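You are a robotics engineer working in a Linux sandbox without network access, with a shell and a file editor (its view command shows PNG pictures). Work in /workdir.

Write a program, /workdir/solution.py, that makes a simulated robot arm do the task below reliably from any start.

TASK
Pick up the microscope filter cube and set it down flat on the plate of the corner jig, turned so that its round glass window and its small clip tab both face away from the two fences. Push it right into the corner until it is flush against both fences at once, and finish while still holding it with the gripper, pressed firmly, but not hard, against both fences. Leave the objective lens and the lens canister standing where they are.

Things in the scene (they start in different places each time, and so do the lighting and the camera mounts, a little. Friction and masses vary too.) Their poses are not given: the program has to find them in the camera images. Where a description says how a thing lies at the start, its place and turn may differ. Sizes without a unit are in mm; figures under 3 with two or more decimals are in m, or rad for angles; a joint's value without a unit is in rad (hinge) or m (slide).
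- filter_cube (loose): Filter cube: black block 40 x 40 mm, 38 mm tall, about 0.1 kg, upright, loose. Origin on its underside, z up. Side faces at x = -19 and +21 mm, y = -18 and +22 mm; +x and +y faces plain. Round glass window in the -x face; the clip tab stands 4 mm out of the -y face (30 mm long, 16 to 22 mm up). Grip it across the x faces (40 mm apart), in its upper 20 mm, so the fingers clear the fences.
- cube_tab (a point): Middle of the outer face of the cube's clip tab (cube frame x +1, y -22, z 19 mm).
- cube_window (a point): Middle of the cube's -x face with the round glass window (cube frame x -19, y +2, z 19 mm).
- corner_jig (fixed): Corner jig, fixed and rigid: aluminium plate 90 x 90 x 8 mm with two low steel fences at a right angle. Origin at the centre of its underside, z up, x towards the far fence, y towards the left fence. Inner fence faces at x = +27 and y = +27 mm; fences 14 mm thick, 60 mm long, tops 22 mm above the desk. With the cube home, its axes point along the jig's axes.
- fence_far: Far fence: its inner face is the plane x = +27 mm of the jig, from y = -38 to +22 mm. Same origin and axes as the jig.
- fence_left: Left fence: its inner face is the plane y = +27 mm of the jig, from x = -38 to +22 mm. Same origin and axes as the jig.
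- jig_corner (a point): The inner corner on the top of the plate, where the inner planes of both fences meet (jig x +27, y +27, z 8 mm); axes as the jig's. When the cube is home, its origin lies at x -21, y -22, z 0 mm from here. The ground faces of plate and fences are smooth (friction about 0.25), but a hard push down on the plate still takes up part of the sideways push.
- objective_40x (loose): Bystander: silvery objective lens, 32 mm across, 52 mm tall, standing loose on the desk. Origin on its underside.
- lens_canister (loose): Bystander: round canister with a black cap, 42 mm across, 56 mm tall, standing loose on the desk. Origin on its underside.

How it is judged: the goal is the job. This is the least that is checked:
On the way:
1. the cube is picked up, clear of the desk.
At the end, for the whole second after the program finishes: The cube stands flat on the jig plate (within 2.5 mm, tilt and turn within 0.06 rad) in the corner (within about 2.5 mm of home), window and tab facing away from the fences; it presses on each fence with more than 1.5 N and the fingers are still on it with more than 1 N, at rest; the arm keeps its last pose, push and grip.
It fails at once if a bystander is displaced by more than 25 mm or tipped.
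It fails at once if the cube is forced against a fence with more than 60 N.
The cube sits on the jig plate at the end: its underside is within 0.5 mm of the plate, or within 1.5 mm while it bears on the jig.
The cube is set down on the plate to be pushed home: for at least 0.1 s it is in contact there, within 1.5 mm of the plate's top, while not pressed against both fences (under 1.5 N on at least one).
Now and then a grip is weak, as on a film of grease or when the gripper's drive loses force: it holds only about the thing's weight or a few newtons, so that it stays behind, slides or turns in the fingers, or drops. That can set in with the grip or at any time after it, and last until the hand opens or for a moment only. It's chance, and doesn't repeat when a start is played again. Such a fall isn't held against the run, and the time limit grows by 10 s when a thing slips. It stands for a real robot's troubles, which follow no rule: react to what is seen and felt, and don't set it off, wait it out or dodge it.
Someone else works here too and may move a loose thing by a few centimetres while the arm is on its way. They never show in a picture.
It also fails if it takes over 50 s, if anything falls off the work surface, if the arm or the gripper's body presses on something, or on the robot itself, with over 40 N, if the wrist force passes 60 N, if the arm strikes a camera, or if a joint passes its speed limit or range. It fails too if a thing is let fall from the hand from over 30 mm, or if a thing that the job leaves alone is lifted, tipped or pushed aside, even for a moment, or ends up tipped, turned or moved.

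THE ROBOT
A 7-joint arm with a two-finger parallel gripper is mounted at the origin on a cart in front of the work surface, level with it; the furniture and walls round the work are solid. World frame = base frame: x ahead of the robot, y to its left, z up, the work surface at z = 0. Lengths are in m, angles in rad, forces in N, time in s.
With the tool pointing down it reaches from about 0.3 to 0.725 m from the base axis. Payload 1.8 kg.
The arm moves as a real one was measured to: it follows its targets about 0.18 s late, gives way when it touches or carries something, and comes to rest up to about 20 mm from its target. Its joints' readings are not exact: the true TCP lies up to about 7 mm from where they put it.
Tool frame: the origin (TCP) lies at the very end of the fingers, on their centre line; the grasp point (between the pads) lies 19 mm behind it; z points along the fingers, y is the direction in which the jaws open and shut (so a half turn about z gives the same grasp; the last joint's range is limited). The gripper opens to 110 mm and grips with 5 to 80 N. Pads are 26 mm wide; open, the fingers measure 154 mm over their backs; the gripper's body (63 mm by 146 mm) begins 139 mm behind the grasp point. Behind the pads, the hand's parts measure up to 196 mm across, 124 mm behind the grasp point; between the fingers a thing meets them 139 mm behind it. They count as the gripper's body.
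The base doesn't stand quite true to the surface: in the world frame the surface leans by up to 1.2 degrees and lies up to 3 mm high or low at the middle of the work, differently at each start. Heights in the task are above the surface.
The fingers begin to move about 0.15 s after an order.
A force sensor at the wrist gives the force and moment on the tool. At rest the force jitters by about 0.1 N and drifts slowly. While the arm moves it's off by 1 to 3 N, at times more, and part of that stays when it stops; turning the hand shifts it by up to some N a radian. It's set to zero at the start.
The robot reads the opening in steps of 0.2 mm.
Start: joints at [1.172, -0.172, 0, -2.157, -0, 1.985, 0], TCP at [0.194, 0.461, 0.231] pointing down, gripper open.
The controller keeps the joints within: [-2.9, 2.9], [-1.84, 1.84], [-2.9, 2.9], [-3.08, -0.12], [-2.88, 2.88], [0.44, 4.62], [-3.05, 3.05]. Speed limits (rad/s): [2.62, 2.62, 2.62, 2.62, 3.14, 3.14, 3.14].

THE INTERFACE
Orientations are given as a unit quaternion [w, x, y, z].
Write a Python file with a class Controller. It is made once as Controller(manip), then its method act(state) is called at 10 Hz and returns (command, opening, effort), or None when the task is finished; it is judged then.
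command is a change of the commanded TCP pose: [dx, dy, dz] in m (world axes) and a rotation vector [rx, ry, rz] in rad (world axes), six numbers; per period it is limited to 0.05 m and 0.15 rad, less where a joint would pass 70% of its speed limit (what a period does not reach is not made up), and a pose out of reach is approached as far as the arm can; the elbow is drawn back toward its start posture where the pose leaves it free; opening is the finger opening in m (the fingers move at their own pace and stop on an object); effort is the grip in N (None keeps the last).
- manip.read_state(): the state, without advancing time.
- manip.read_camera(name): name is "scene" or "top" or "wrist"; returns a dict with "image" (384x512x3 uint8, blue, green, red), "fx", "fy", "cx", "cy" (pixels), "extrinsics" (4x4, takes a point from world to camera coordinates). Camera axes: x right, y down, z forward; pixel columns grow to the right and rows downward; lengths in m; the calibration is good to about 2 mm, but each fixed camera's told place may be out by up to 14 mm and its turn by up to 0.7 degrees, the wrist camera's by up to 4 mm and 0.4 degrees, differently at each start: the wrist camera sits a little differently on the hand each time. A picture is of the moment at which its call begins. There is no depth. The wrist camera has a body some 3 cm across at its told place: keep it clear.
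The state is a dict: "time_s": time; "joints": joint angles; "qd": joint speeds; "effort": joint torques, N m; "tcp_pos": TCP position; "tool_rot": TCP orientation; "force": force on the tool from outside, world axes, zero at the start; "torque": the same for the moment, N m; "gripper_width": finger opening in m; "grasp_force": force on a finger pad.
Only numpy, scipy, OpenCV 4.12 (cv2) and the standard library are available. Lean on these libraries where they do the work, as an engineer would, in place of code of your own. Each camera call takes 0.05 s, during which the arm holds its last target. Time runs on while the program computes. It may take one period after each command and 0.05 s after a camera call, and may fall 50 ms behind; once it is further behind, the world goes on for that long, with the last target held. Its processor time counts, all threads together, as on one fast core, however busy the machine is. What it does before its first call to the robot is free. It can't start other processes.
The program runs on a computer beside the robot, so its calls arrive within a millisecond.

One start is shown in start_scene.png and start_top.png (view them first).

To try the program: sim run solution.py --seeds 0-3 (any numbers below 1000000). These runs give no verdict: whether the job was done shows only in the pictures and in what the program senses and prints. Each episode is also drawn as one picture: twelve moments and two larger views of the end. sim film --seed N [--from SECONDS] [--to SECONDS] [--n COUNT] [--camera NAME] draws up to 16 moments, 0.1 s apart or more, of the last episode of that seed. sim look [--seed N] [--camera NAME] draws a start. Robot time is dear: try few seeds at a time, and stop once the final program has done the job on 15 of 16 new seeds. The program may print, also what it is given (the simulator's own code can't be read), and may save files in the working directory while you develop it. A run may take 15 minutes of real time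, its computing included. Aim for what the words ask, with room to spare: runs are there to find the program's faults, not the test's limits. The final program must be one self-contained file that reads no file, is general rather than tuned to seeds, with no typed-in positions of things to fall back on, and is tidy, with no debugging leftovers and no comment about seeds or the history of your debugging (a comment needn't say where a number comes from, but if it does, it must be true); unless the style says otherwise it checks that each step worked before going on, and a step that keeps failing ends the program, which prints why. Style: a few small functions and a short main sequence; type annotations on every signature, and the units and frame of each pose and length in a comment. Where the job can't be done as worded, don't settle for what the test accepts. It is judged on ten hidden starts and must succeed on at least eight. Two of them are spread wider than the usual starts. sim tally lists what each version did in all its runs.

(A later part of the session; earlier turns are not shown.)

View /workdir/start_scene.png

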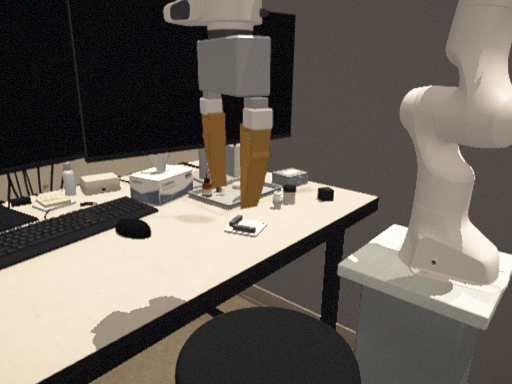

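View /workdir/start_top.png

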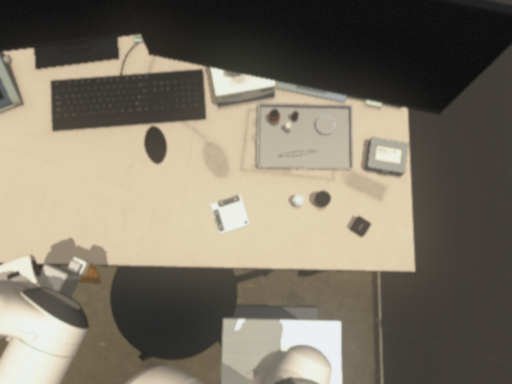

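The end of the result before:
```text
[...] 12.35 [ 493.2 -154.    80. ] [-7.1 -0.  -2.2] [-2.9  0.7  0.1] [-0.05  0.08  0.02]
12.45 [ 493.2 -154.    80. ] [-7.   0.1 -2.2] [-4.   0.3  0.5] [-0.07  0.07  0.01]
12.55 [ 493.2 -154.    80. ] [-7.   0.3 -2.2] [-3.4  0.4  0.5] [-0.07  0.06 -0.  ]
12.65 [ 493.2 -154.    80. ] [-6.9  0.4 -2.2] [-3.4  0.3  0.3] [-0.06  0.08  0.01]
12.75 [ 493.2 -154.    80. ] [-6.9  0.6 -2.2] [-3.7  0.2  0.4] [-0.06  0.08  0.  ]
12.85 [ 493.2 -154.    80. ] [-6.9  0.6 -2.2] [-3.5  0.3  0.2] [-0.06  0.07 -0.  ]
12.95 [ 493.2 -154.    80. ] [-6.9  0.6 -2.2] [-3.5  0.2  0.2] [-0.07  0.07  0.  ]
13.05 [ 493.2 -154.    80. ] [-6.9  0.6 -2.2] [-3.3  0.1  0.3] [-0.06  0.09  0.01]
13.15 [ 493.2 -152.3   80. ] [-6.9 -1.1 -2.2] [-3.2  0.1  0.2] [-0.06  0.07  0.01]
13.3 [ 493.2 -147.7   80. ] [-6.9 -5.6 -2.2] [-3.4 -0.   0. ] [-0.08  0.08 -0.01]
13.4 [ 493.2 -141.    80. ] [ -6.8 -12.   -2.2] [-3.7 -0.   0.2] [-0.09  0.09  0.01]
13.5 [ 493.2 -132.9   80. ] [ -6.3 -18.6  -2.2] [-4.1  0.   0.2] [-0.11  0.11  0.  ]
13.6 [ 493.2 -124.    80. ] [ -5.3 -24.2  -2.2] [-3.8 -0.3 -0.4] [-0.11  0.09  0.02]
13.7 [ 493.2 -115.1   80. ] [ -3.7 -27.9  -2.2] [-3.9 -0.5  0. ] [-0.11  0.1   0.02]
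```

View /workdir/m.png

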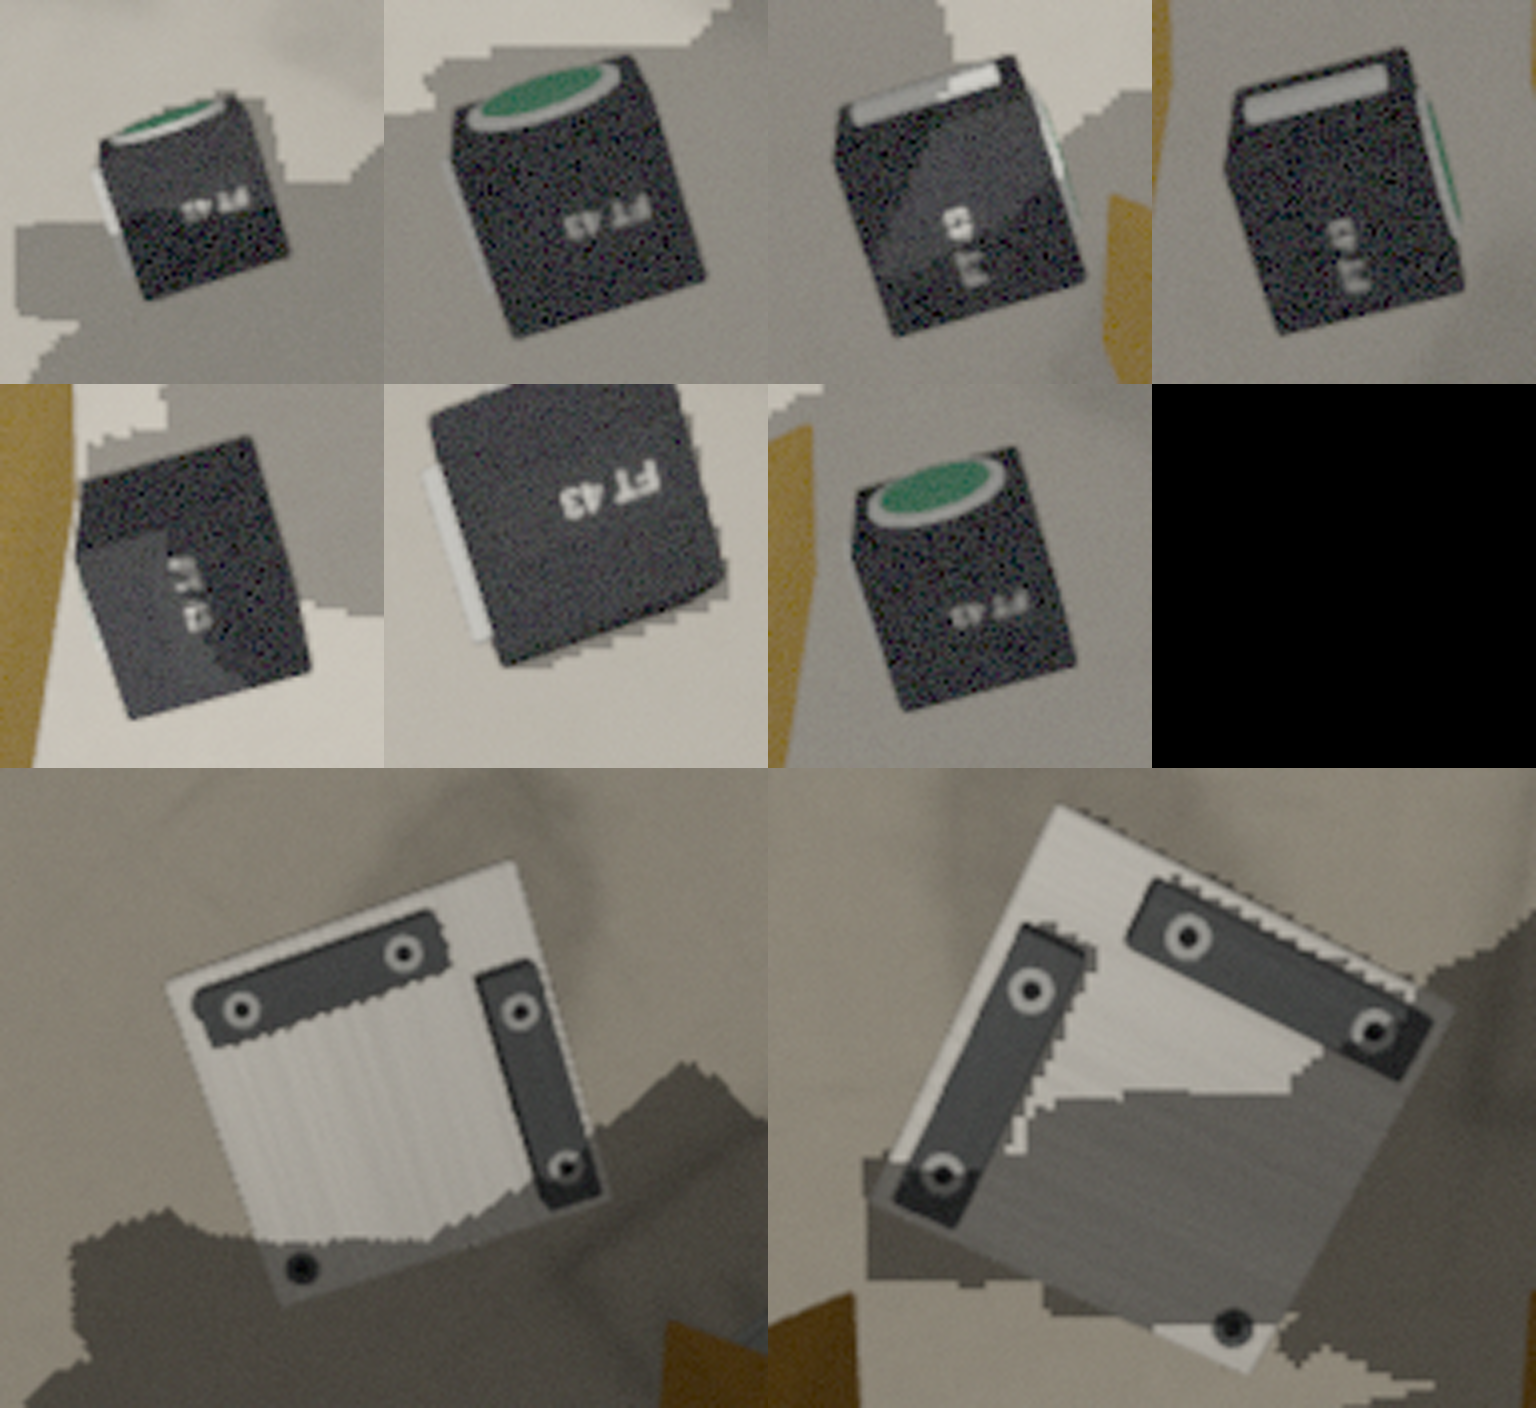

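```bash
cd /workdir; cat > kin.py <<'E'
import numpy as np
from scipy.spatial.transform import Rotation as R
DH=[(0,.333,0),(0,0,-np.pi/2),(0,.316,np.pi/2),(.0825,0,np.pi/2),(-.0825,.384,-np.pi/2),(0,0,np.pi/2),(.088,0,np.pi/2)]
def fk(q):
    T=np.eye(4);F=[]
    for (a,d,al),t in zip(DH,q):
        ca,sa,c,s=np.cos(al),np.sin(al),np.cos(t),np.sin(t)
        T=T@np.array([[c,-s,0,a],[s*ca,c*ca,-sa,-d*sa],[s*sa,c*sa,ca,d*ca],[0,0,0,1]]);F.append(T)
    return F
def jac(q,p):
    return np.array([np.r_[np.cross(T[:3,2],p-T[:3,3]),T[:3,2]] for T in fk(q)]).T
def rot(s): q=s['tool_rot']; return R.from_quat([*q[1:],q[0]])
E
cat > v3.py <<'E'
import pickle,cv2
from kin import *
np.set_printoptions(precision=4,suppress=True,linewidth=200)
L,P=pickle.load(open('d/e1.pkl','rb'))
for s,c in P[:3]:
    T=fk(s['joints'])[-1]; print(T[:3,:3].T@(s['tcp_pos']-T[:3,3]),(R.from_matrix(T[:3,:3]).inv()*rot(s)).as_rotvec())
for i in range(1,len(L),2):
    s=L[i][0]; p,r=L[max(i-3,0)][1:]
    e=np.r_[p-s['tcp_pos'],(R.from_rotvec(r)*rot(s).inv()).as_rotvec()]
    print(round(s['time_s'],1),np.round(1000*np.linalg.pinv(jac(s['joints'],s['tcp_pos']))@e),np.round(s['qd'],2))
E
python3 v3.py; for s in $(seq 6 29); do sim look --seed $s --camera top; done | tail -1
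```

```text
[ 0.     -0.      0.3483] [0. 0. 0.]
[-0.     -0.      0.3483] [ 0. -0.  0.]
[ 0.     -0.      0.3483] [ 0.  0. -0.]
0.1 [-2. -2. -3. -3. -1.  1. -3.] [ 0.  0. -0.  0.  0.  0.  0.]
0.3 [-1. -2. -1. -3. -1.  1. -2.] [-0.02  0.   -0.04 -0.01  0.   -0.    0.  ]
0.6 [ -2. -14.  -3. -17.  -5.  12. -14.] [-0.13 -0.   -0.15 -0.07 -0.   -0.   -0.13]
0.8 [  1. -30.   1. -32.  -7.  24. -11.] [-0.23 -0.01 -0.23 -0.12 -0.05  0.09 -0.24]
0.9 [  3. -36.   5. -36.  -8.  25.  -5.] [-0.28 -0.01 -0.27 -0.13 -0.06  0.13 -0.3 ]
1.1 [  4. -29.   7. -31.  -9.  23.  -2.] [-0.32  0.   -0.28 -0.1  -0.04  0.14 -0.33]
1.4 [  5.  -6.   7. -15. -10.  23.  -1.] [-0.34  0.1  -0.27 -0.    0.    0.15 -0.36]
1.6 [ 6. 16.  6. 12. -5. 11. -3.] [-0.34  0.22 -0.22  0.06  0.    0.16 -0.33]
1.8 [  5.  28.   3.  29.  12.   5. -11.] [-0.32  0.33 -0.14  0.25  0.06  0.08 -0.29]
1.9 [  2.  30.   2.  32.  17.   5. -15.] [-0.3   0.35 -0.05  0.3   0.13  0.02 -0.25]
2.1 [ -1.  27.   2.  31.  18.   6. -17.] [-0.23  0.28 -0.    0.25  0.09  0.   -0.15]
2.4 [ -2.  21.   2.  27.  20.   5. -19.] [-0.12  0.13  0.03  0.13  0.02 -0.   -0.05]
2.5 [ -2.  12.   2.  19.  18.   4. -18.] [-0.09  0.01  0.12  0.02 -0.   -0.    0.  ]
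2.8 [ -4.  11.   0.  17.  15.   4. -16.] [-0.1  -0.    0.11  0.01 -0.    0.   -0.  ]
3.0 [ -3.  11.   0.  17.  12.   4. -14.] [-0.1  -0.    0.09  0.    0.   -0.    0.  ]
3.2 [ -2.  10.   0.  17.   8.   4. -12.] [-0.06 -0.    0.06 -0.   -0.    0.   -0.  ]
3.4 [-1. 10.  0. 15.  7.  7. -3.] [-0.07  0.01  0.06 -0.   -0.    0.    0.12]
3.6 [ 0. 10.  1.  7.  7. 16.  4.] [-0.05  0.07  0.05 -0.    0.    0.07  0.49]
3.8 [-0.  4.  1. -4. 10. 21.  4.] [-0.03  0.11  0.04 -0.03 -0.    0.14  0.7 ]
4.0 [-1. -1.  1. -9. 14. 21.  5.] [-0.02  0.11  0.03 -0.07 -0.    0.17  0.77]
4.2 [-2. -3.  1. -9. 17. 20.  6.] [-0.02  0.1   0.02 -0.06  0.01  0.15  0.73]
4.4 [-2. -3.  1. -9. 19. 21. 10.] [-0.02  0.08  0.02 -0.04  0.01  0.12  0.59]
4.6 [ -2.  -3.   1. -10.  20.  23.  15.] [-0.04  0.05  0.04 -0.02 -0.    0.06  0.34]
4.8 [ -1.  -4.   0. -11.  19.  24.  17.] [-0.06  0.01  0.06  0.   -0.    0.01  0.07]
5.0 [ -1.  -4.   1. -12.  16.  23.  13.] [-0.06 -0.    0.06 -0.    0.    0.    0.01]
5.2 [ -0.  -5.   0. -12.  13.  23.  14.] [-0.05 -0.    0.05 -0.    0.    0.    0.01]
5.4 [  0.  -5.  -0. -12.  10.  23.  14.] [-0.05  0.    0.05 -0.   -0.    0.    0.  ]
5.7 [  1.  -5.  -0. -12.   7.  23.  16.] [-0.05 -0.    0.03 -0.    0.   -0.   -0.  ]
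5.8 [  1. -22.  -0. -26.   3.  23.   4.] [-0.13 -0.04 -0.   -0.06  0.   -0.    0.  ]
6.0 [  0. -43.  -0. -43.  -4.  20. -10.] [-0.25 -0.23 -0.01 -0.21 -0.02 -0.   -0.22]
6.2 [  2. -48.   1. -47.  -7.  10.  -8.] [-0.26 -0.36 -0.13 -0.29 -0.06 -0.   -0.35]
6.5 [  4. -46.   4. -41.  -7.  -7.  -4.] [-0.3  -0.37 -0.17 -0.26 -0.08 -0.07 -0.41]
6.7 [  5. -42.   5. -36.  -8. -11.  -2.] [-0.31 -0.33 -0.19 -0.17 -0.09 -0.16 -0.44]
6.8 [  5. -36.   6. -30.  -9. -11.  -1.] [-0.32 -0.26 -0.18 -0.07 -0.08 -0.17 -0.44]
7.0 [  4. -31.   6. -24. -10. -13.  -1.] [-0.29 -0.16 -0.14  0.   -0.05 -0.14 -0.4 ]
7.2 [  2. -23.   5. -11. -12. -21.  -4.] [-0.25 -0.1  -0.07 -0.   -0.02 -0.08 -0.31]
7.5 [  1. -14.   3.   5. -12. -29.  -8.] [-0.17 -0.05 -0.    0.   -0.   -0.04 -0.17]
7.7 [  1. -11.   3.  11. -12. -34.  -9.] [-0.07 -0.    0.04 -0.   -0.   -0.   -0.03]
7.8 [  0. -10.   1.  11.  -9. -33. -10.] [-0.09 -0.    0.11  0.   -0.   -0.   -0.  ]
8.1 [ -1.  -9.  -1.  11.  -5. -32. -13.] [-0.09 -0.    0.09 -0.   -0.   -0.    0.  ]
8.2 [  0.  -8.  -1.  11.  -1. -32. -15.] [-0.09 -0.    0.09  0.    0.   -0.   -0.01]
8.5 [  1.  -7.  -2.  11.   3. -31. -16.] [-0.06  0.    0.06  0.    0.   -0.   -0.  ]
8.7 [  1.   4.  -3.   7.   8. -12. -18.] [-0.06  0.07  0.07 -0.   -0.   -0.   -0.  ]
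8.9 [  1.  12.  -4.  -0.  13.  18. -20.] [-0.06  0.23  0.07 -0.04  0.05  0.24 -0.02]
9.1 [  0.  10.  -3.  -0.  15.  18. -21.] [-0.06  0.31  0.07 -0.03  0.07  0.32 -0.02]
9.3 [ -1.   5.  -2.  -1.  17.  17. -23.] [-0.06  0.29  0.07  0.    0.06  0.27 -0.02]
9.5 [ -2.   3.  -0.   1.  18.  17. -24.] [-0.05  0.18  0.07  0.    0.03  0.16 -0.01]
9.7 [ -3.   1.   0.   2.  20.  17. -25.] [-0.05  0.03  0.05  0.    0.    0.02 -0.  ]
9.9 [ -2.   0.   1.   2.  19.  16. -24.] [-0.05 -0.    0.05  0.    0.   -0.    0.  ]
10.1 [ -2.   0.   1.   2.  18.  16. -24.] [-0.05  0.    0.04  0.    0.   -0.   -0.  ]
10.3 [ -2.   0.   1.   2.  17.  16. -23.] [-0.04 -0.    0.04  0.    0.    0.    0.  ]
10.6 [ -2.   0.   0.   2.  17.  16. -18.] [-0.04 -0.    0.03  0.   -0.    0.   -0.1 ]
10.8 [-2.  0.  0.  2. 16. 16. -7.] [-0.05  0.    0.05  0.    0.   -0.   -0.44]
10.9 [-1.  0.  0.  2. 15. 16. -4.] [-0.06 -0.    0.05  0.    0.   -0.   -0.76]
11.2 [-1.  0.  1.  2. 14. 16. -3.] [-0.06  0.    0.05  0.    0.    0.   -0.98]
11.3 [-0. -0.  1.  2. 12. 16. -3.] [-0.06 -0.    0.05  0.    0.   -0.   -1.12]
11.6 [ 0. -0.  1.  2. 11. 16. -4.] [-0.05  0.    0.05 -0.    0.    0.   -1.16]
11.8 [ 0. -0.  1.  2. 10. 16. -7.] [-0.05  0.    0.05  0.    0.   -0.   -1.11]
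11.9 [  0.  -0.   1.   2.   9.  16. -11.] [-0.04  0.    0.04  0.   -0.   -0.   -0.96]
12.2 [ -0.  -0.   2.   2.   9.  16. -16.] [-0.03 -0.    0.03 -0.    0.   -0.   -0.72]
12.3 [ -0.  -0.   2.   2.   8.  16. -23.] [-0.02  0.    0.02 -0.   -0.   -0.   -0.39]
12.6 [ -1.  -0.   1.   2.   8.  16. -24.] [-0.01 -0.    0.01 -0.    0.   -0.   -0.08]
12.8 [ -1.  -0.   1.   2.   8.  16. -18.] [-0.01  0.    0.01 -0.    0.    0.   -0.01]
12.9 [ -1.  -0.   1.   2.   8.  16. -17.] [-0.01 -0.    0.01 -0.   -0.    0.   -0.  ]
13.2 [ -1.  -0.   1.   2.   8.  16. -17.] [-0.01  0.    0.    0.    0.    0.   -0.  ]
13.4 [ -1.  -0.   0.   2.   7.  16. -16.] [-0.    0.    0.01 -0.    0.    0.    0.  ]
13.6 [ 0. -5.  1. -4.  7. 17. -4.] [ 0.    0.    0.09 -0.   -0.    0.   -0.  ]
13.8 [  3. -16.   3. -18.   5.  21.  18.] [ 0.04  0.    0.11 -0.01  0.   -0.    0.1 ]
14.0 [  4. -27.   3. -29.   4.  24.  23.] [ 0.1   0.    0.08 -0.03 -0.   -0.    0.16]
14.2 [  3. -35.   2. -34.   4.  27.  24.] [ 0.07 -0.01  0.04 -0.02  0.    0.    0.11]
14.4 [  4. -35.   3. -34.   4.  27.  25.] [ 0.01 -0.01 -0.   -0.01  0.    0.    0.01]
14.6 [  4. -34.   3. -33.   4.  27.  25.] [-0. -0. -0. -0. -0.  0.  0.]
14.8 [  4. -34.   3. -33.   4.  27.  25.] [0. 0. 0. 0. 0. 0. 0.]
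15.0 [  4. -34.   3. -33.   4.  27.  25.] [-0. -0. -0. -0. -0. -0. -0.]
15.2 [  4. -34.   3. -33.   4.  27.  22.] [-0.   -0.    0.   -0.   -0.    0.    0.07]
15.4 [  3. -33.   2. -33.   4.  27.  14.] [-0.    0.   -0.01  0.    0.   -0.    0.29]
15.7 [  2. -31.   2. -30.   4.  27.  11.] [-0.    0.   -0.04  0.    0.   -0.    0.51]
15.8 [  2. -29.   2. -27.   4.  26.  10.] [-0.    0.   -0.05 -0.    0.    0.    0.71]
16.1 [  1. -25.   1. -22.   5.  25.   8.] [ 0.    0.   -0.06 -0.    0.   -0.    0.88]
16.2 [  0. -20.   0. -16.   5.  23.   7.] [-0.    0.   -0.07  0.    0.    0.01  1.02]
16.4 [ -0. -15.  -0.  -9.   6.  19.   5.] [-0.03  0.   -0.06 -0.    0.    0.01  1.12]
16.6 [-0. -8. -0. -0.  7. 15.  5.] [-0.03  0.   -0.06  0.01  0.    0.01  1.19]
16.9 [-0. -1. -0.  6.  8. 13.  4.] [-0.03 -0.   -0.06  0.02  0.    0.    1.23]
17.1 [-1.  8. -0. 12.  9. 10.  3.] [-0.03  0.   -0.06  0.02  0.   -0.    1.24]
17.2 [-1. 15. -0. 17. 11.  8.  3.] [-0.03  0.02 -0.06  0.04  0.    0.    1.22]
17.4 [-2. 18. -1. 20. 13.  5.  3.] [-0.03  0.04 -0.05  0.05  0.    0.    1.16]
17.6 [-2. 17. -1. 20. 15.  2.  3.] [-0.03  0.05 -0.05  0.06  0.    0.    1.07]
17.9 [-2. 16. -1. 20. 17. -0.  4.] [-0.03  0.04 -0.04  0.05  0.   -0.    0.94]
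18.1 [-3. 15. -1. 20. 19. -3.  5.] [-0.03  0.04 -0.03  0.05 -0.    0.    0.79]
18.2 [-3. 14. -1. 20. 21. -5.  7.] [-0.03  0.03 -0.01  0.04  0.   -0.    0.6 ]
18.4 [-3. 13. -1. 20. 21. -7. 10.] [-0.03  0.02  0.    0.02 -0.    0.    0.38]
18.6 [-3. 12. -1. 20. 22. -7. 14.] [-0.02  0.01 -0.    0.01 -0.   -0.    0.13]
18.9 [-2. 11.  0. 19. 22. -7. 10.] [-0.01  0.    0.   -0.   -0.   -0.    0.02]
19.1 [-1. 11.  1. 19. 21. -7.  9.] [-0.02  0.    0.02  0.    0.   -0.    0.  ]
19.2 [-1. 11.  1. 19. 21. -7.  9.] [-0.03  0.    0.03  0.    0.   -0.    0.  ]
19.5 [-1. 11.  1. 19. 20. -7.  9.] [-0.02  0.    0.02  0.    0.   -0.   -0.  ]
19.7 [-2.  8.  1. 15. 18. -6.  1.] [-0.03  0.    0.05  0.   -0.   -0.   -0.1 ]
19.9 [ -4. -12.  -1. -10.  15.   1.  -9.] [-0.04 -0.    0.05 -0.04 -0.    0.   -0.57]
20.1 [ -2. -38.  -1. -34.  10.  13.  -7.] [-0.04 -0.13  0.04 -0.2  -0.    0.   -0.87]
20.3 [ -1. -46.  -1. -43.   5.  25.  -4.] [-0.02 -0.26  0.02 -0.31 -0.    0.02 -1.05]
20.5 [ -1. -44.  -1. -44.   0.  29.  -3.] [ 0.   -0.3   0.   -0.36 -0.    0.05 -1.14]
20.7 [ -0. -42.   0. -42.  -5.  30.  -3.] [-0.   -0.31  0.   -0.35 -0.    0.05 -1.13]
20.9 [ -0. -41.   1. -39.  -9.  29.  -4.] [-0.   -0.29 -0.   -0.32 -0.01  0.02 -1.03]
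21.1 [  0. -39.   1. -37.  -9.  29.  -9.] [ 0.03 -0.26 -0.03 -0.26 -0.04  0.01 -0.82]
21.3 [  1. -36.   1. -34.  -9.  29. -15.] [ 0.04 -0.19 -0.04 -0.19 -0.03  0.   -0.54]
21.5 [  2. -30.  -0. -29. -10.  28. -21.] [ 0.   -0.1  -0.   -0.09 -0.01  0.   -0.2 ]
21.7 [  1. -24.   0. -24.  -9.  27. -14.] [ 0.   -0.01  0.   -0.01  0.    0.01 -0.03]
21.9 [  0. -24.   1. -24.  -9.  26. -11.] [ 0.    0.    0.    0.   -0.    0.   -0.01]
22.1 [  0. -24.   1. -24.  -9.  26. -10.] [-0. -0.  0. -0. -0. -0. -0.]
22.4 [  0. -24.   1. -24.  -9.  26.  -9.] [-0.  0. -0.  0. -0.  0. -0.]
22.6 [  1. -17.   1. -17.  -7.  22.  -8.] [ 0.    0.    0.03  0.   -0.    0.04  0.  ]
22.8 [ 3. 19.  2. 14.  2. 14.  0.] [ 0.    0.11  0.09  0.21 -0.    0.   -0.  ]
22.9 [ 5. 43.  5. 33. 10.  2. 15.] [ 0.03  0.35  0.09  0.43  0.04 -0.    0.03]
23.1 [  5.  44.   6.  41.  10. -21.  21.] [ 0.06  0.46  0.08  0.53  0.02 -0.    0.11]
23.4 [  4.  36.   4.  45.  10. -36.  20.] [ 0.05  0.45  0.06  0.57  0.   -0.14  0.11]
23.6 [  4.  30.   3.  44.   9. -39.  21.] [ 0.04  0.37  0.04  0.5   0.   -0.15  0.08]
23.8 [  4.  24.   3.  41.   8. -40.  22.] [ 0.03  0.24  0.01  0.32  0.   -0.1   0.04]
23.9 [  4.  14.   3.  33.   8. -39.  23.] [ 0.    0.08  0.    0.09 -0.   -0.02  0.  ]
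24.1 [  4.   9.   3.  27.   8. -37.  22.] [-0.   -0.   -0.    0.    0.   -0.01  0.  ]
24.4 [  4.   9.   3.  27.   8. -36.  22.] [-0. -0. -0.  0. -0. -0. -0.]
picture: /workdir/pics/look_31.png
```

```bash
cd /workdir; cat > v4.py <<'E'
import pickle,cv2
from kin import *
from scipy.optimize import least_squares
np.set_printoptions(precision=2,suppress=True,linewidth=200)
L,P=pickle.load(open('d/e1.pkl','rb'))
def proj(c,X):
    E=c['extrinsics'];Y=X@E[:3,:3].T+E[:3,3];return Y[...,:2]/Y[...,2:]*[c['fx'],c['fy']]+[c['cx'],c['cy']]
def bp(c,uv,z):
    T=np.linalg.inv(c['extrinsics']); d=T[:3,:3]@[(uv[0]-c['cx'])/c['fx'],(uv[1]-c['cy'])/c['fy'],1]
    return T[:3,3]+d*(z-T[2,3])/d[2]
def px(z,o): return (np.array(z,float)-[0,768]+.5)/4-.5+o
c0,c1=P[0][1],P[1][1]
o0=np.array([290-96,160-80]);o1=np.array([266-96-192,168-80])
pl0=px([(514,860),(612,1196),(282,1306),(164,983)],o0); pl1=px([(1057,803),(1456,1008),(1250,1374),(872,1200)],o1)
s0=px([(241,1010),(403,954),(520,1012),(566,1167),(301,1269)],o0); s1=px([(942,1175),(1031,991),(1188,937),(1375,1031),(1233,1327)],o1)
M=np.array([(45,45,8),(45,-45,8),(-45,-45,8),(-45,45,8)])/1e3
for c,pl,s in((c0,pl0,s0),(c1,pl1,s1)):
    f=lambda v:(proj(c,R.from_euler('z',v[3]).apply(M)+v[:3])-pl).ravel()
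    r=least_squares(f,[.57,.18,0,-.4]);print(r.x*1000,r.fun);v=r.x
    for u,z in zip(s,[.022]*4+[.008]): print(R.from_euler('z',-v[3]).apply(bp(c,u,v[2]+z)-v[:3])*1000)
# cube top rectified
T=[]
for i in (2,3,4,5,6,7,8):
    c=P[i][1]; g=np.mgrid[-40:40:.25,-40:40:.25]/1e3
    X=np.stack([-g[0],-g[1],0*g[0]],-1)@R.from_euler('z',np.pi+.29).as_matrix().T+[.494,-.147,.038]
    uv=proj(c,X).astype('f4'); x=cv2.remap(c['image'],uv[...,0],uv[...,1],cv2.INTER_CUBIC);T.append((255*(x/255.)**.55).astype(np.uint8))
T.append(T[0]*0)
cv2.imwrite('m.png',np.vstack([np.hstack(T[:4]),np.hstack(T[4:])]))
I=[cv2.imread(f'pics/look_{i}.png')[90:290,130:440] for i in range(8,32)]
cv2.imwrite('m2.png',np.vstack([np.hstack(I[i:i+4]) for i in range(0,24,4)]))
E
python3 v4.py
```

View /workdir/m.png

View /workdir/m2.png

```text
[ 570.96  183.65    2.36 -439.41] [-0.35 -0.29 -0.13  0.38  0.2   0.13  0.29 -0.19]
[-28.83  33.83  22.  ]
[11.91 33.61 22.  ]
[34.27 11.24 22.  ]
[ 34.19 -29.19  22.  ]
[-37.12 -36.76   8.  ]
[ 568.28  185.86    2.56 -439.53] [ 0.24  0.06 -0.16 -0.33 -0.1   0.26 -0.    0.03]
[-29.52  34.26  22.  ]
[11.43 34.13 22.  ]
[34.04 11.68 22.  ]
[ 34.11 -29.27  22.  ]
[-36.69 -36.54   8.  ]
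```

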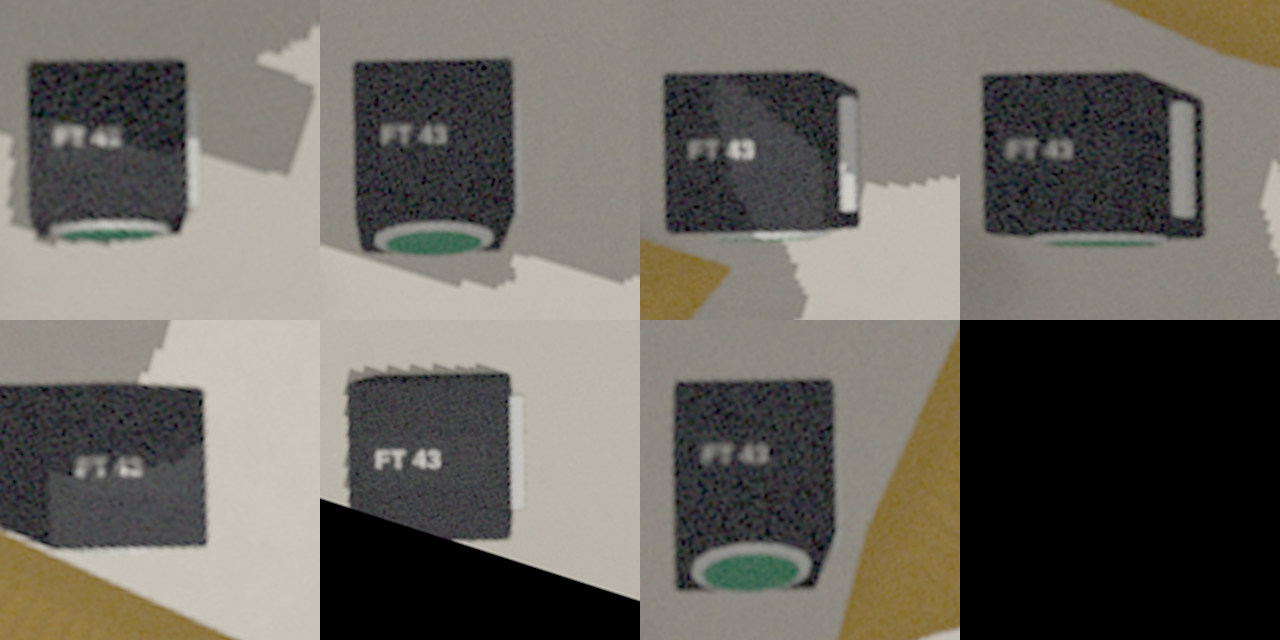

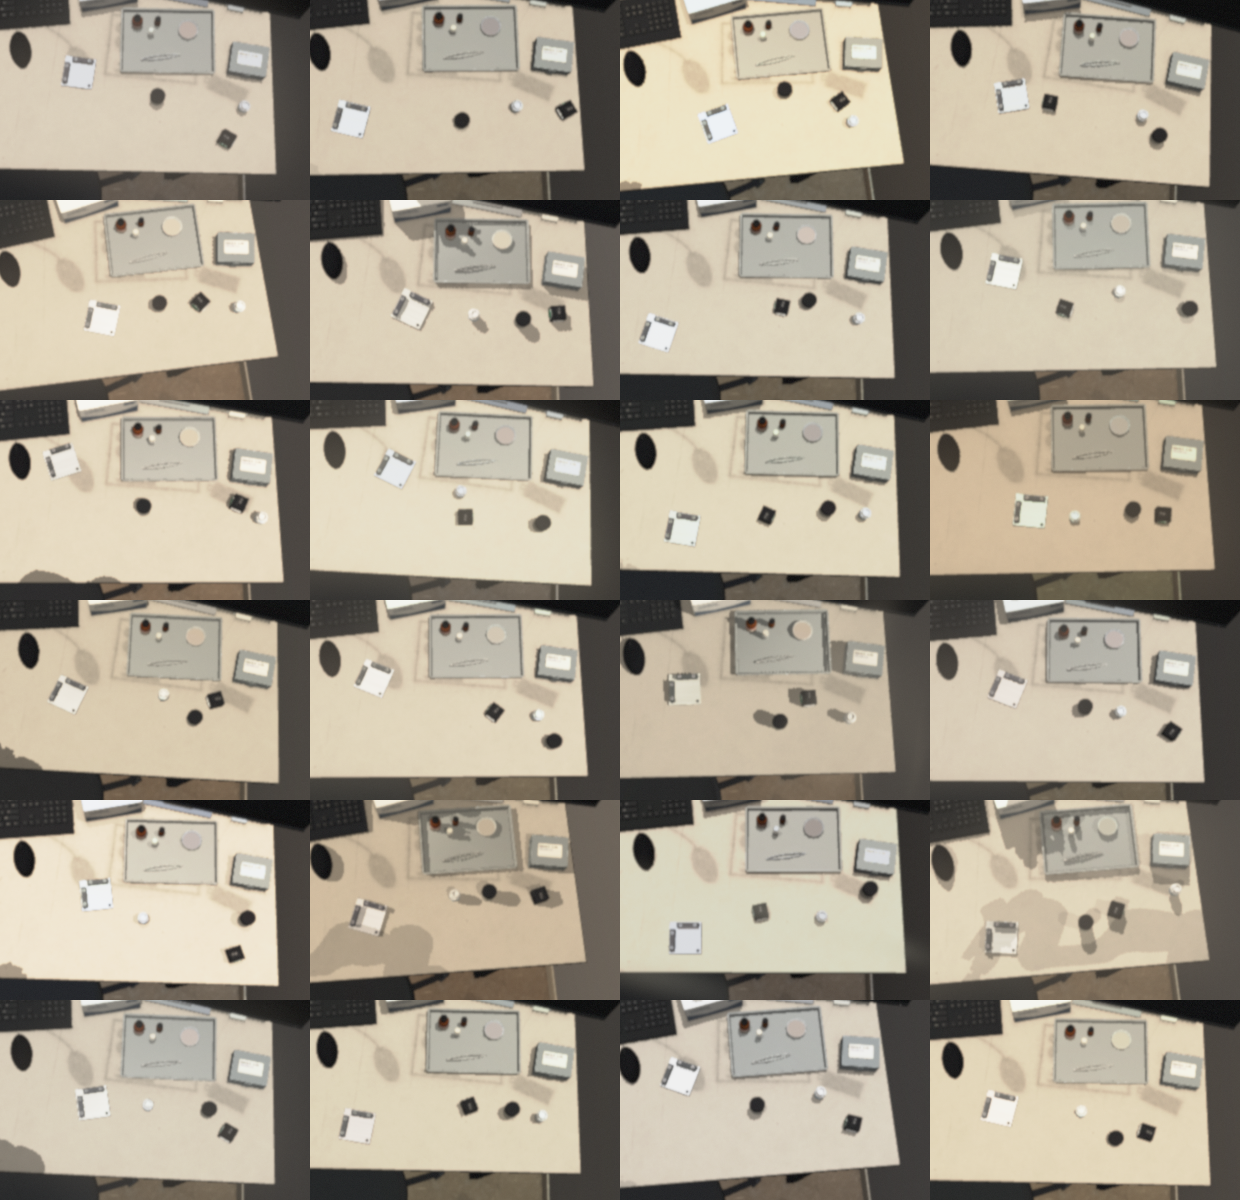

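```bash
cd /workdir; cat > solution.py <<'E'
"""Pick up the filter cube and press it into the corner of the jig.

Lengths are in m, angles in rad, forces in N. A pose is a 4x4 matrix from a thing's own frame
to the world (robot base) frame, unless its comment names another frame. The cube's frame has
the task's axes, with the origin moved to the middle of the block's underside.
"""
from collections import deque
from collections.abc import Callable, Generator
from typing import Any, NamedTuple

import cv2
import numpy as np
from scipy.optimize import least_squares
from scipy.spatial.transform import Rotation

cv2.setNumThreads(1)
Array = np.ndarray
Command = tuple[Array, float, float]  # change of the TCP target (world), opening (m), grip (N)
Steps = Generator[Command, None, Any]

PERIOD = 0.1  # s
CUBE_SIDE, CUBE_HEIGHT = 0.040, 0.038  # m
HOME = np.array([0.007, 0.007, 0.008])  # m, jig frame: the cube's origin when it is home
FINGERTIP_X = 0.012  # m, tool frame: the fingertips' corners on the camera's side
GRIP_HEIGHT = 0.023  # m, cube frame: height of the TCP, so that the fingers clear the fences
LOOK_HEIGHT = 0.110  # m, world: TCP height from which to search with the wrist camera
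SAFE_HEIGHT = 0.080  # m above the desk: what is this high passes over the bystanders
STANDOFF = 0.008  # m from each fence at which the cube is set down
WIDE, NARROW = 0.110, 0.058  # m, openings for looking and for reaching round the cube
GRIP = 50.0  # N
PUSH = np.array([11.0, 11.0, -5.0])  # N, jig frame: force on the two fences and the plate
ATTEMPTS = 4


class StepFailed(Exception):
    """A step did not have the result it should have had."""


# ---- Geometry

def make_pose(position: Array, yaw: float = 0.0) -> Array:
    """Upright pose at `position` (m), turned by `yaw` (rad) about z."""
    pose = np.eye(4)
    pose[:3, :3], pose[:3, 3] = Rotation.from_euler("z", yaw).as_matrix(), position
    return pose


def transform(pose: Array, points: Array) -> Array:
    """`points` (m, in the pose's own frame) in the frame that the pose is given in."""
    return np.asarray(points) @ pose[:3, :3].T + pose[:3, 3]


def yaw_of(pose: Array) -> float:
    """Heading (rad) of the pose's x axis."""
    return float(np.arctan2(pose[1, 0], pose[0, 0]))


def wrap(angle: float) -> float:
    """`angle` (rad) brought into [-pi, pi)."""
    return (angle + np.pi) % (2 * np.pi) - np.pi


def pointing_down(yaw: float) -> Rotation:
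    """Tool orientation (world) with the fingers down and the tool's x axis heading `yaw` (rad)."""
    return Rotation.from_euler("xz", [np.pi, yaw])


def tool_pose(state: dict) -> Array:
    """The TCP's pose as the joints report it."""
    pose = make_pose(state["tcp_pos"])
    pose[:3, :3] = Rotation.from_quat(state["tool_rot"], scalar_first=True).as_matrix()
    return pose


# ---- What the things look like

class Part(NamedTuple):
    """A convex piece of a thing."""
    points: Array  # m, in the thing's frame
    shade: float  # log brightness relative to the desk
    facing: tuple[int, int, int]  # normal of the face that it sits on; zero for the body
    outline: int = 0  # for pose fitting: +1 if darker than its surround, -1 if lighter, 0 unused


def box(low: tuple, high: tuple) -> Array:
    """Corners (m) of the box between two opposite corners given in mm."""
    return np.stack(np.meshgrid(*zip(low, high)), -1).reshape(-1, 3) / 1000


def disc(centre: tuple, radius: float, axis: int = 2) -> Array:
    """Rim points (m) of a disc normal to coordinate `axis`; `centre` and `radius` are in mm."""
    angles = np.linspace(0, 2 * np.pi, 16, endpoint=False)
    return (centre + radius * np.insert(np.c_[np.cos(angles), np.sin(angles)], axis, 0, 1)) / 1000


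UP = (0, 0, 1)
FENCE_SCREWS = [(34, 12, 25), (34, -28, 25), (12, 34, 25), (-28, 34, 25)]  # mm, jig frame
CUBE = [
    Part(box((-20, -20, 0), (20, 20, 38)), -1.5, (0, 0, 0), outline=1),  # block
    Part(box((-2, -3, 38), (2, 13.5, 38)), -0.6, UP),  # lettering
    Part(box((-15, -24, 16), (15, -20, 22)), 0.0, (0, -1, 0)),  # clip tab
    Part(disc((-21, 0, 19), 15, axis=0), 0.0, (-1, 0, 0)),  # window rim
    Part(disc((-21, 0, 19), 12, axis=0), -0.7, (-1, 0, 0)),  # window glass
]
JIG = [
    Part(box((-45, -45, 0), (45, 45, 8)), 0.15, (0, 0, 0)),  # plate
    Part(box((27, -38, 8), (41, 22, 22)), -0.8, UP),  # far fence
    Part(box((-38, 27, 8), (22, 41, 22)), -0.8, UP),  # left fence
    Part(disc((-37, -37, 8), 3.5), -0.9, UP, outline=1),  # plate screw
    *[Part(disc(screw, 4.2), 0.0, UP, outline=-1) for screw in FENCE_SCREWS],  # heads
    *[Part(disc(screw, 1.8), -1.2, UP) for screw in FENCE_SCREWS],  # sockets
]


# ---- Vision

class View:
    """One picture and the geometry of the camera that took it."""

    def __init__(self, shot: dict, shift: Array | float = 0.0) -> None:
        """`shift` (m, camera frame) corrects the camera's told place."""
        self.colour = shot["image"].astype(np.float32)
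        self.grey = self.colour.mean(2)
        self.log = np.log(self.grey + 15)
        self.focal = np.array([shot["fx"], shot["fy"]])
        self.centre = np.array([shot["cx"], shot["cy"]])
        self.from_world = np.array(shot["extrinsics"], float)
        self.from_world[:3, 3] += shift
        self.pose = np.linalg.inv(self.from_world)

    def project(self, points: Array) -> Array:
        """Pixels (column, row) of world `points` (m)."""
        local = transform(self.from_world, points)
        return local[..., :2] / local[..., 2:] * self.focal + self.centre

    def on_plane(self, pixels: Array, height: float) -> Array:
        """World points (m) at z = `height` (m) that are seen at `pixels`."""
        rays = np.insert((pixels - self.centre) / self.focal, 2, 1, -1) @ self.pose[:3, :3].T
        return self.pose[:3, 3] + rays * (height - self.pose[2, 3]) / rays[..., 2:]


def render(view: View, model: list[Part], pose: Array, corner: Array, size: int) -> Array:
    """Log-brightness sketch of `model` at `pose`: `size` pixels square from pixel `corner` on."""
    canvas = np.zeros((3 * size, 3 * size), np.float32)
    eye = transform(np.linalg.inv(pose), view.pose[:3, 3])  # m, the thing's frame
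    for part in sorted(model, key=lambda p: np.sign((eye - p.points.mean(0)) @ p.facing)):
        pixels = 3 * (view.project(transform(pose, part.points)) - corner) + 1
        cv2.fillConvexPoly(canvas, cv2.convexHull(np.round(pixels).astype(np.int32)), part.shade)
    return cv2.resize(canvas, (size, size), interpolation=cv2.INTER_AREA)


def frame(view: View, model: list[Part], pose: Array) -> tuple[Array, int]:
    """Top left pixel and size of a square that holds `model` at `pose`, with a margin."""
    pixels = view.project(transform(pose, model[0].points))
    half = int(1.15 * np.linalg.norm(pixels - pixels.mean(0), axis=1).max()) + 2
    return np.round(pixels.mean(0)).astype(int) - half, 2 * half + 1


def search(view: View, model: list[Part], near: Array, radius: float, yaws: Array,
           count: int = 1) -> list[tuple[float, Array]]:
    """The `count` best (correlation, pose) matches of `model` within `radius` (m) of `near`
    (m, world), at the height of `near` and at one of `yaws` (rad)."""
    corner, size = frame(view, model, make_pose(near))

    def detail(image: Array) -> Array:
        return image - cv2.blur(image, (size // 4 | 1, size // 4 | 1))

    anchor = near + [0, 0, model[0].points[:, 2].mean()]  # m, world: middle of the body
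    pixels = np.stack(np.meshgrid(*map(np.arange, view.log.shape[::-1])), -1)[::8, ::8]
    pixels = pixels[np.linalg.norm(view.on_plane(pixels, anchor[2]) - anchor, axis=-1) < radius]
    if not len(pixels):
        raise StepFailed("the place to search is out of the camera's view")
    (left, top), (right, bottom) = pixels.min(0), pixels.max(0)
    area = np.pad(detail(view.log), size // 2)[top:bottom + size, left:right + size]
    # A faint checkerboard keeps featureless desk from correlating well.
    area = area + np.float32(0.1) * (np.indices(area.shape).sum(0) % 2).astype(np.float32)
    scores = np.array([
        cv2.matchTemplate(area, detail(render(view, model, make_pose(near, yaw), corner, size)),
                          cv2.TM_CCOEFF_NORMED) for yaw in yaws])
    best, matches = scores.max(0), []
    for _ in range(count):
        _, score, _, (column, row) = cv2.minMaxLoc(best)
        pixel = view.project(anchor) - corner - size // 2 + (left + column, top + row)
        position = view.on_plane(pixel, anchor[2]) - anchor + near
        matches.append((score, make_pose(position, yaws[scores[:, row, column].argmax()])))
        cv2.circle(best, (column, row), size // 2, -1.0, cv2.FILLED)
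    return matches


def outline(view: View, model: list[Part], pose: Array) -> tuple[Array, Array]:
    """Points (m, the thing's frame) along the outlines seen, and their dark-to-light normals
    in the picture."""
    points, normals = [], []
    for part in (p for p in model if p.outline):
        pixels = view.project(transform(pose, part.points))
        hull = cv2.convexHull(pixels.astype(np.float32), returnPoints=False).ravel()
        for a, b in zip(hull, np.roll(hull, -1)):
            along = pixels[b] - pixels[a]
            length = np.linalg.norm(along)
            for share in np.linspace(0, 1, int(length / 3) + 3)[1:-1]:
                points.append(part.points[a] + share * (part.points[b] - part.points[a]))
                normals.append(part.outline * np.array([along[1], -along[0]]) / length)
    return np.array(points), np.array(normals)


def find_edges(view: View, pixels: Array, normals: Array, reach: float) -> tuple[Array, Array]:
    """The dark-to-light edge within `reach` pixels of each pixel, and whether there is one."""
    offsets = np.arange(-reach - 1, reach + 1.1, 0.25)
    grid = (pixels[:, None] + offsets[:, None] * normals[:, None]).astype(np.float32)
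    profile = cv2.remap(view.grey, grid, None, cv2.INTER_CUBIC, borderMode=cv2.BORDER_REPLICATE)
    dark, light = profile[:, :-8], profile[:, 8:]
    contrast = (light - dark) / (light + dark + 30)
    # Contrast picks the edge in light and shadow alike; the plain slope then places it.
    beside = np.abs(np.arange(dark.shape[1]) - contrast.argmax(1)[:, None]) <= 4
    weight = (np.maximum(light - dark, 1e-3) * beside) ** 4
    shift = weight @ offsets[4:-4] / weight.sum(1)
    return pixels + shift[:, None] * normals, contrast.max(1) > 0.08


def refine(view: View, model: list[Part], start: Array, tilt: float = 1e-4) -> tuple[float, Array]:
    """Fit the outline of `model` to the picture from pose `start`, expecting about `tilt` (rad)
    about its x axis. Returns the share of the outline that matches, and the pose."""
    spread = np.array([0.02, 0.02, 0.01, tilt, 1e-4, 0.3])  # m and rad, the thing's frame

    def posed(change: Array) -> Array:
        step = make_pose(change[:3] * spread[:3])
        step[:3, :3] = Rotation.from_rotvec(change[3:] * spread[3:]).as_matrix()
        return start @ step

    def misfit(change: Array) -> Array:
        gaps = ((view.project(transform(posed(change), points)) - edges) * normals).sum(1)
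        return np.r_[gaps[found], change]

    change = np.zeros(6)
    for reach in (4, 3, 2, 1.5):
        points, normals = outline(view, model, posed(change))
        pixels = view.project(transform(posed(change), points))
        edges, found = find_edges(view, pixels, normals, reach)
        change = least_squares(misfit, change, loss="cauchy", f_scale=reach / 4, max_nfev=8).x
    return float(np.sum(np.abs(misfit(change)[:-6]) < 0.8) / len(points)), posed(change)


def marking_match(view: View, pose: Array) -> float:
    """Correlation of the picture with the window, tab and lettering of a cube at `pose`."""
    corner, size = frame(view, CUBE, pose)
    block = render(view, CUBE[:1], pose, corner, size) < 0.99 * CUBE[0].shade
    inside = cv2.erode(block.astype(np.uint8), np.ones((5, 5), np.uint8)) > 0
    seen = cv2.getRectSubPix(view.log, (size, size), tuple(corner + (size - 1) / 2))
    return float(np.corrcoef(seen[inside], render(view, CUBE, pose, corner, size)[inside])[0, 1])


def locate_cube(view: View, near: Array, radius: float) -> Array | None:
    """Pose of the upright cube if it is seen within `radius` (m) of `near` (m, world)."""
    yaws = np.radians(np.arange(0, 90, 10))
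    for _, rough in search(view, CUBE[:1], near, radius, yaws, count=3):
        _, rough = search(view, CUBE[:1], rough[:3, 3], 0.012, yaws)[0]
        share, pose = refine(view, CUBE, rough)
        turns = [pose @ make_pose(np.zeros(3), k * np.pi / 2) for k in range(4)]
        matches = [marking_match(view, turn) for turn in turns]
        if share > 0.5 and max(matches) > max(0.4, sorted(matches)[-2] + 0.1):
            return turns[int(np.argmax(matches))]
    return None


def survey(view: View) -> tuple[Array, list[Array]]:
    """From the top camera: the jig's rough pose, and places (m, world) where the cube may be,
    the likeliest first."""
    ahead = np.array([0.5, 0.0, 0.0])  # m, world: middle of the arm's reach

    def ranked(model: list[Part], yaws: Array) -> list[Array]:
        rough = [pose[:3, 3] for _, pose in search(view, model, ahead, 0.42, yaws[::2], count=10)]
        matches = [search(view, model, place, 0.03, yaws)[0] for place in rough
                   if place[0] > 0.25 and 0.3 < np.linalg.norm(place) < 0.74]
        if not matches:
            raise StepFailed("the top camera does not show both jig and cube within reach")
        return [pose for _, pose in sorted(matches, key=lambda match: -match[0])]

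    jig = ranked(JIG, np.radians(np.arange(-180, 180, 7.5)))[0]
    cubes = [pose[:3, 3] for pose in ranked(CUBE[:2], np.radians(np.arange(0, 90, 9)))]
    return jig, [place for place in cubes if np.linalg.norm(place - jig[:3, 3]) > 0.06][:3]
E
cat > t1.py <<'E'
import pickle,time,cv2,numpy as np
from solution import *
np.set_printoptions(precision=4,suppress=True,linewidth=200)
L,P=pickle.load(open('d/e1.pkl','rb'))
for i in (0,1):
    v=View(P[i][1]);t=time.time()
    s,p=search(v,JIG,np.array([.5735,.1866,0]),.04,-.4+np.radians(np.arange(-20,21,4)))[0]
    sh,q=refine(v,JIG,p);print(s,p[:3,3],yaw_of(p),sh,q[:3,3],yaw_of(q),time.time()-t)
for i in range(2,9):
    v=View(P[i][1]);t=time.time()
    q=locate_cube(v,np.array([.48,-.18,0]),.09);t=time.time()-t
    if q is None: print(None);continue
    print(q[:3,3],yaw_of(q),t,refine(v,CUBE,q)[0],np.array([marking_match(v,q@make_pose(np.zeros(3),k*np.pi/2)) for k in range(4)]))
c=pickle.load(open('d/e0.pkl','rb'))['top'];T=[]
for i in [*range(1,7),*range(8,32)]:
    c['image']=cv2.imread(f'pics/look_{i}.png');v=View(c);t=time.time();j,cs=survey(v);t=time.time()-t
    im=c['image'].copy();P_=lambda x:tuple(np.round(v.project(x)).astype(int))
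    cv2.line(im,P_(j[:3,3]),P_(transform(j,[.06,.06,0])),(0,0,255),1)
    for k,x in enumerate(cs): cv2.circle(im,P_(x+[0,0,.02]),14,[(0,160,0),(255,0,0),(0,0,255)][k],2 if k==0 else 1)
    T.append(im[90:290,130:440])
print(t)
cv2.imwrite('m.png',np.vstack([np.hstack(T[i:i+5]) for i in range(0,30,5)]))
E
python3 t1.py
```

View /workdir/m.png

```text
0.7288631796836853 [0.5714 0.1828 0.    ] -0.4698131700797732 0.9125 [0.5707 0.1842 0.005 ] -0.44097359208629 0.06630969047546387
0.597689688205719 [0.5675 0.1856 0.    ] -0.4698131700797732 0.8875 [0.5688 0.186  0.0053] -0.43791254573625443 0.060724735260009766
[ 0.4934 -0.161   0.0008] -2.839496838032638 0.06740164756774902 0.8275862068965517 [0.4662 0.2012 0.1334 0.0806]
[ 0.4922 -0.1596 -0.0005] -2.8332739986940005 0.0731818675994873 0.9473684210526315 [0.6187 0.0675 0.1084 0.3765]
[ 0.4962 -0.1616 -0.0012] -2.8356383056242236 0.07114291191101074 0.8552631578947368 [0.7709 0.5409 0.2407 0.2188]
[ 0.4963 -0.1642 -0.0044] -2.8416837106866306 0.06444525718688965 0.84 [0.8657 0.5326 0.0934 0.0764]
[ 0.4935 -0.153  -0.0051] -2.8301412453457964 0.04664731025695801 1.0 [ 0.5252  0.3223 -0.0979 -0.1741]
[ 0.4933 -0.161  -0.0006] -2.8333015027467865 0.04676699638366699 0.8068181818181818 [0.7058 0.2667 0.3653 0.2915]
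[ 0.4908 -0.1595 -0.0029] -2.8370294079211997 0.040250301361083984 0.9859154929577465 [0.6793 0.0385 0.0762 0.42  ]
0.25533127784729004
```

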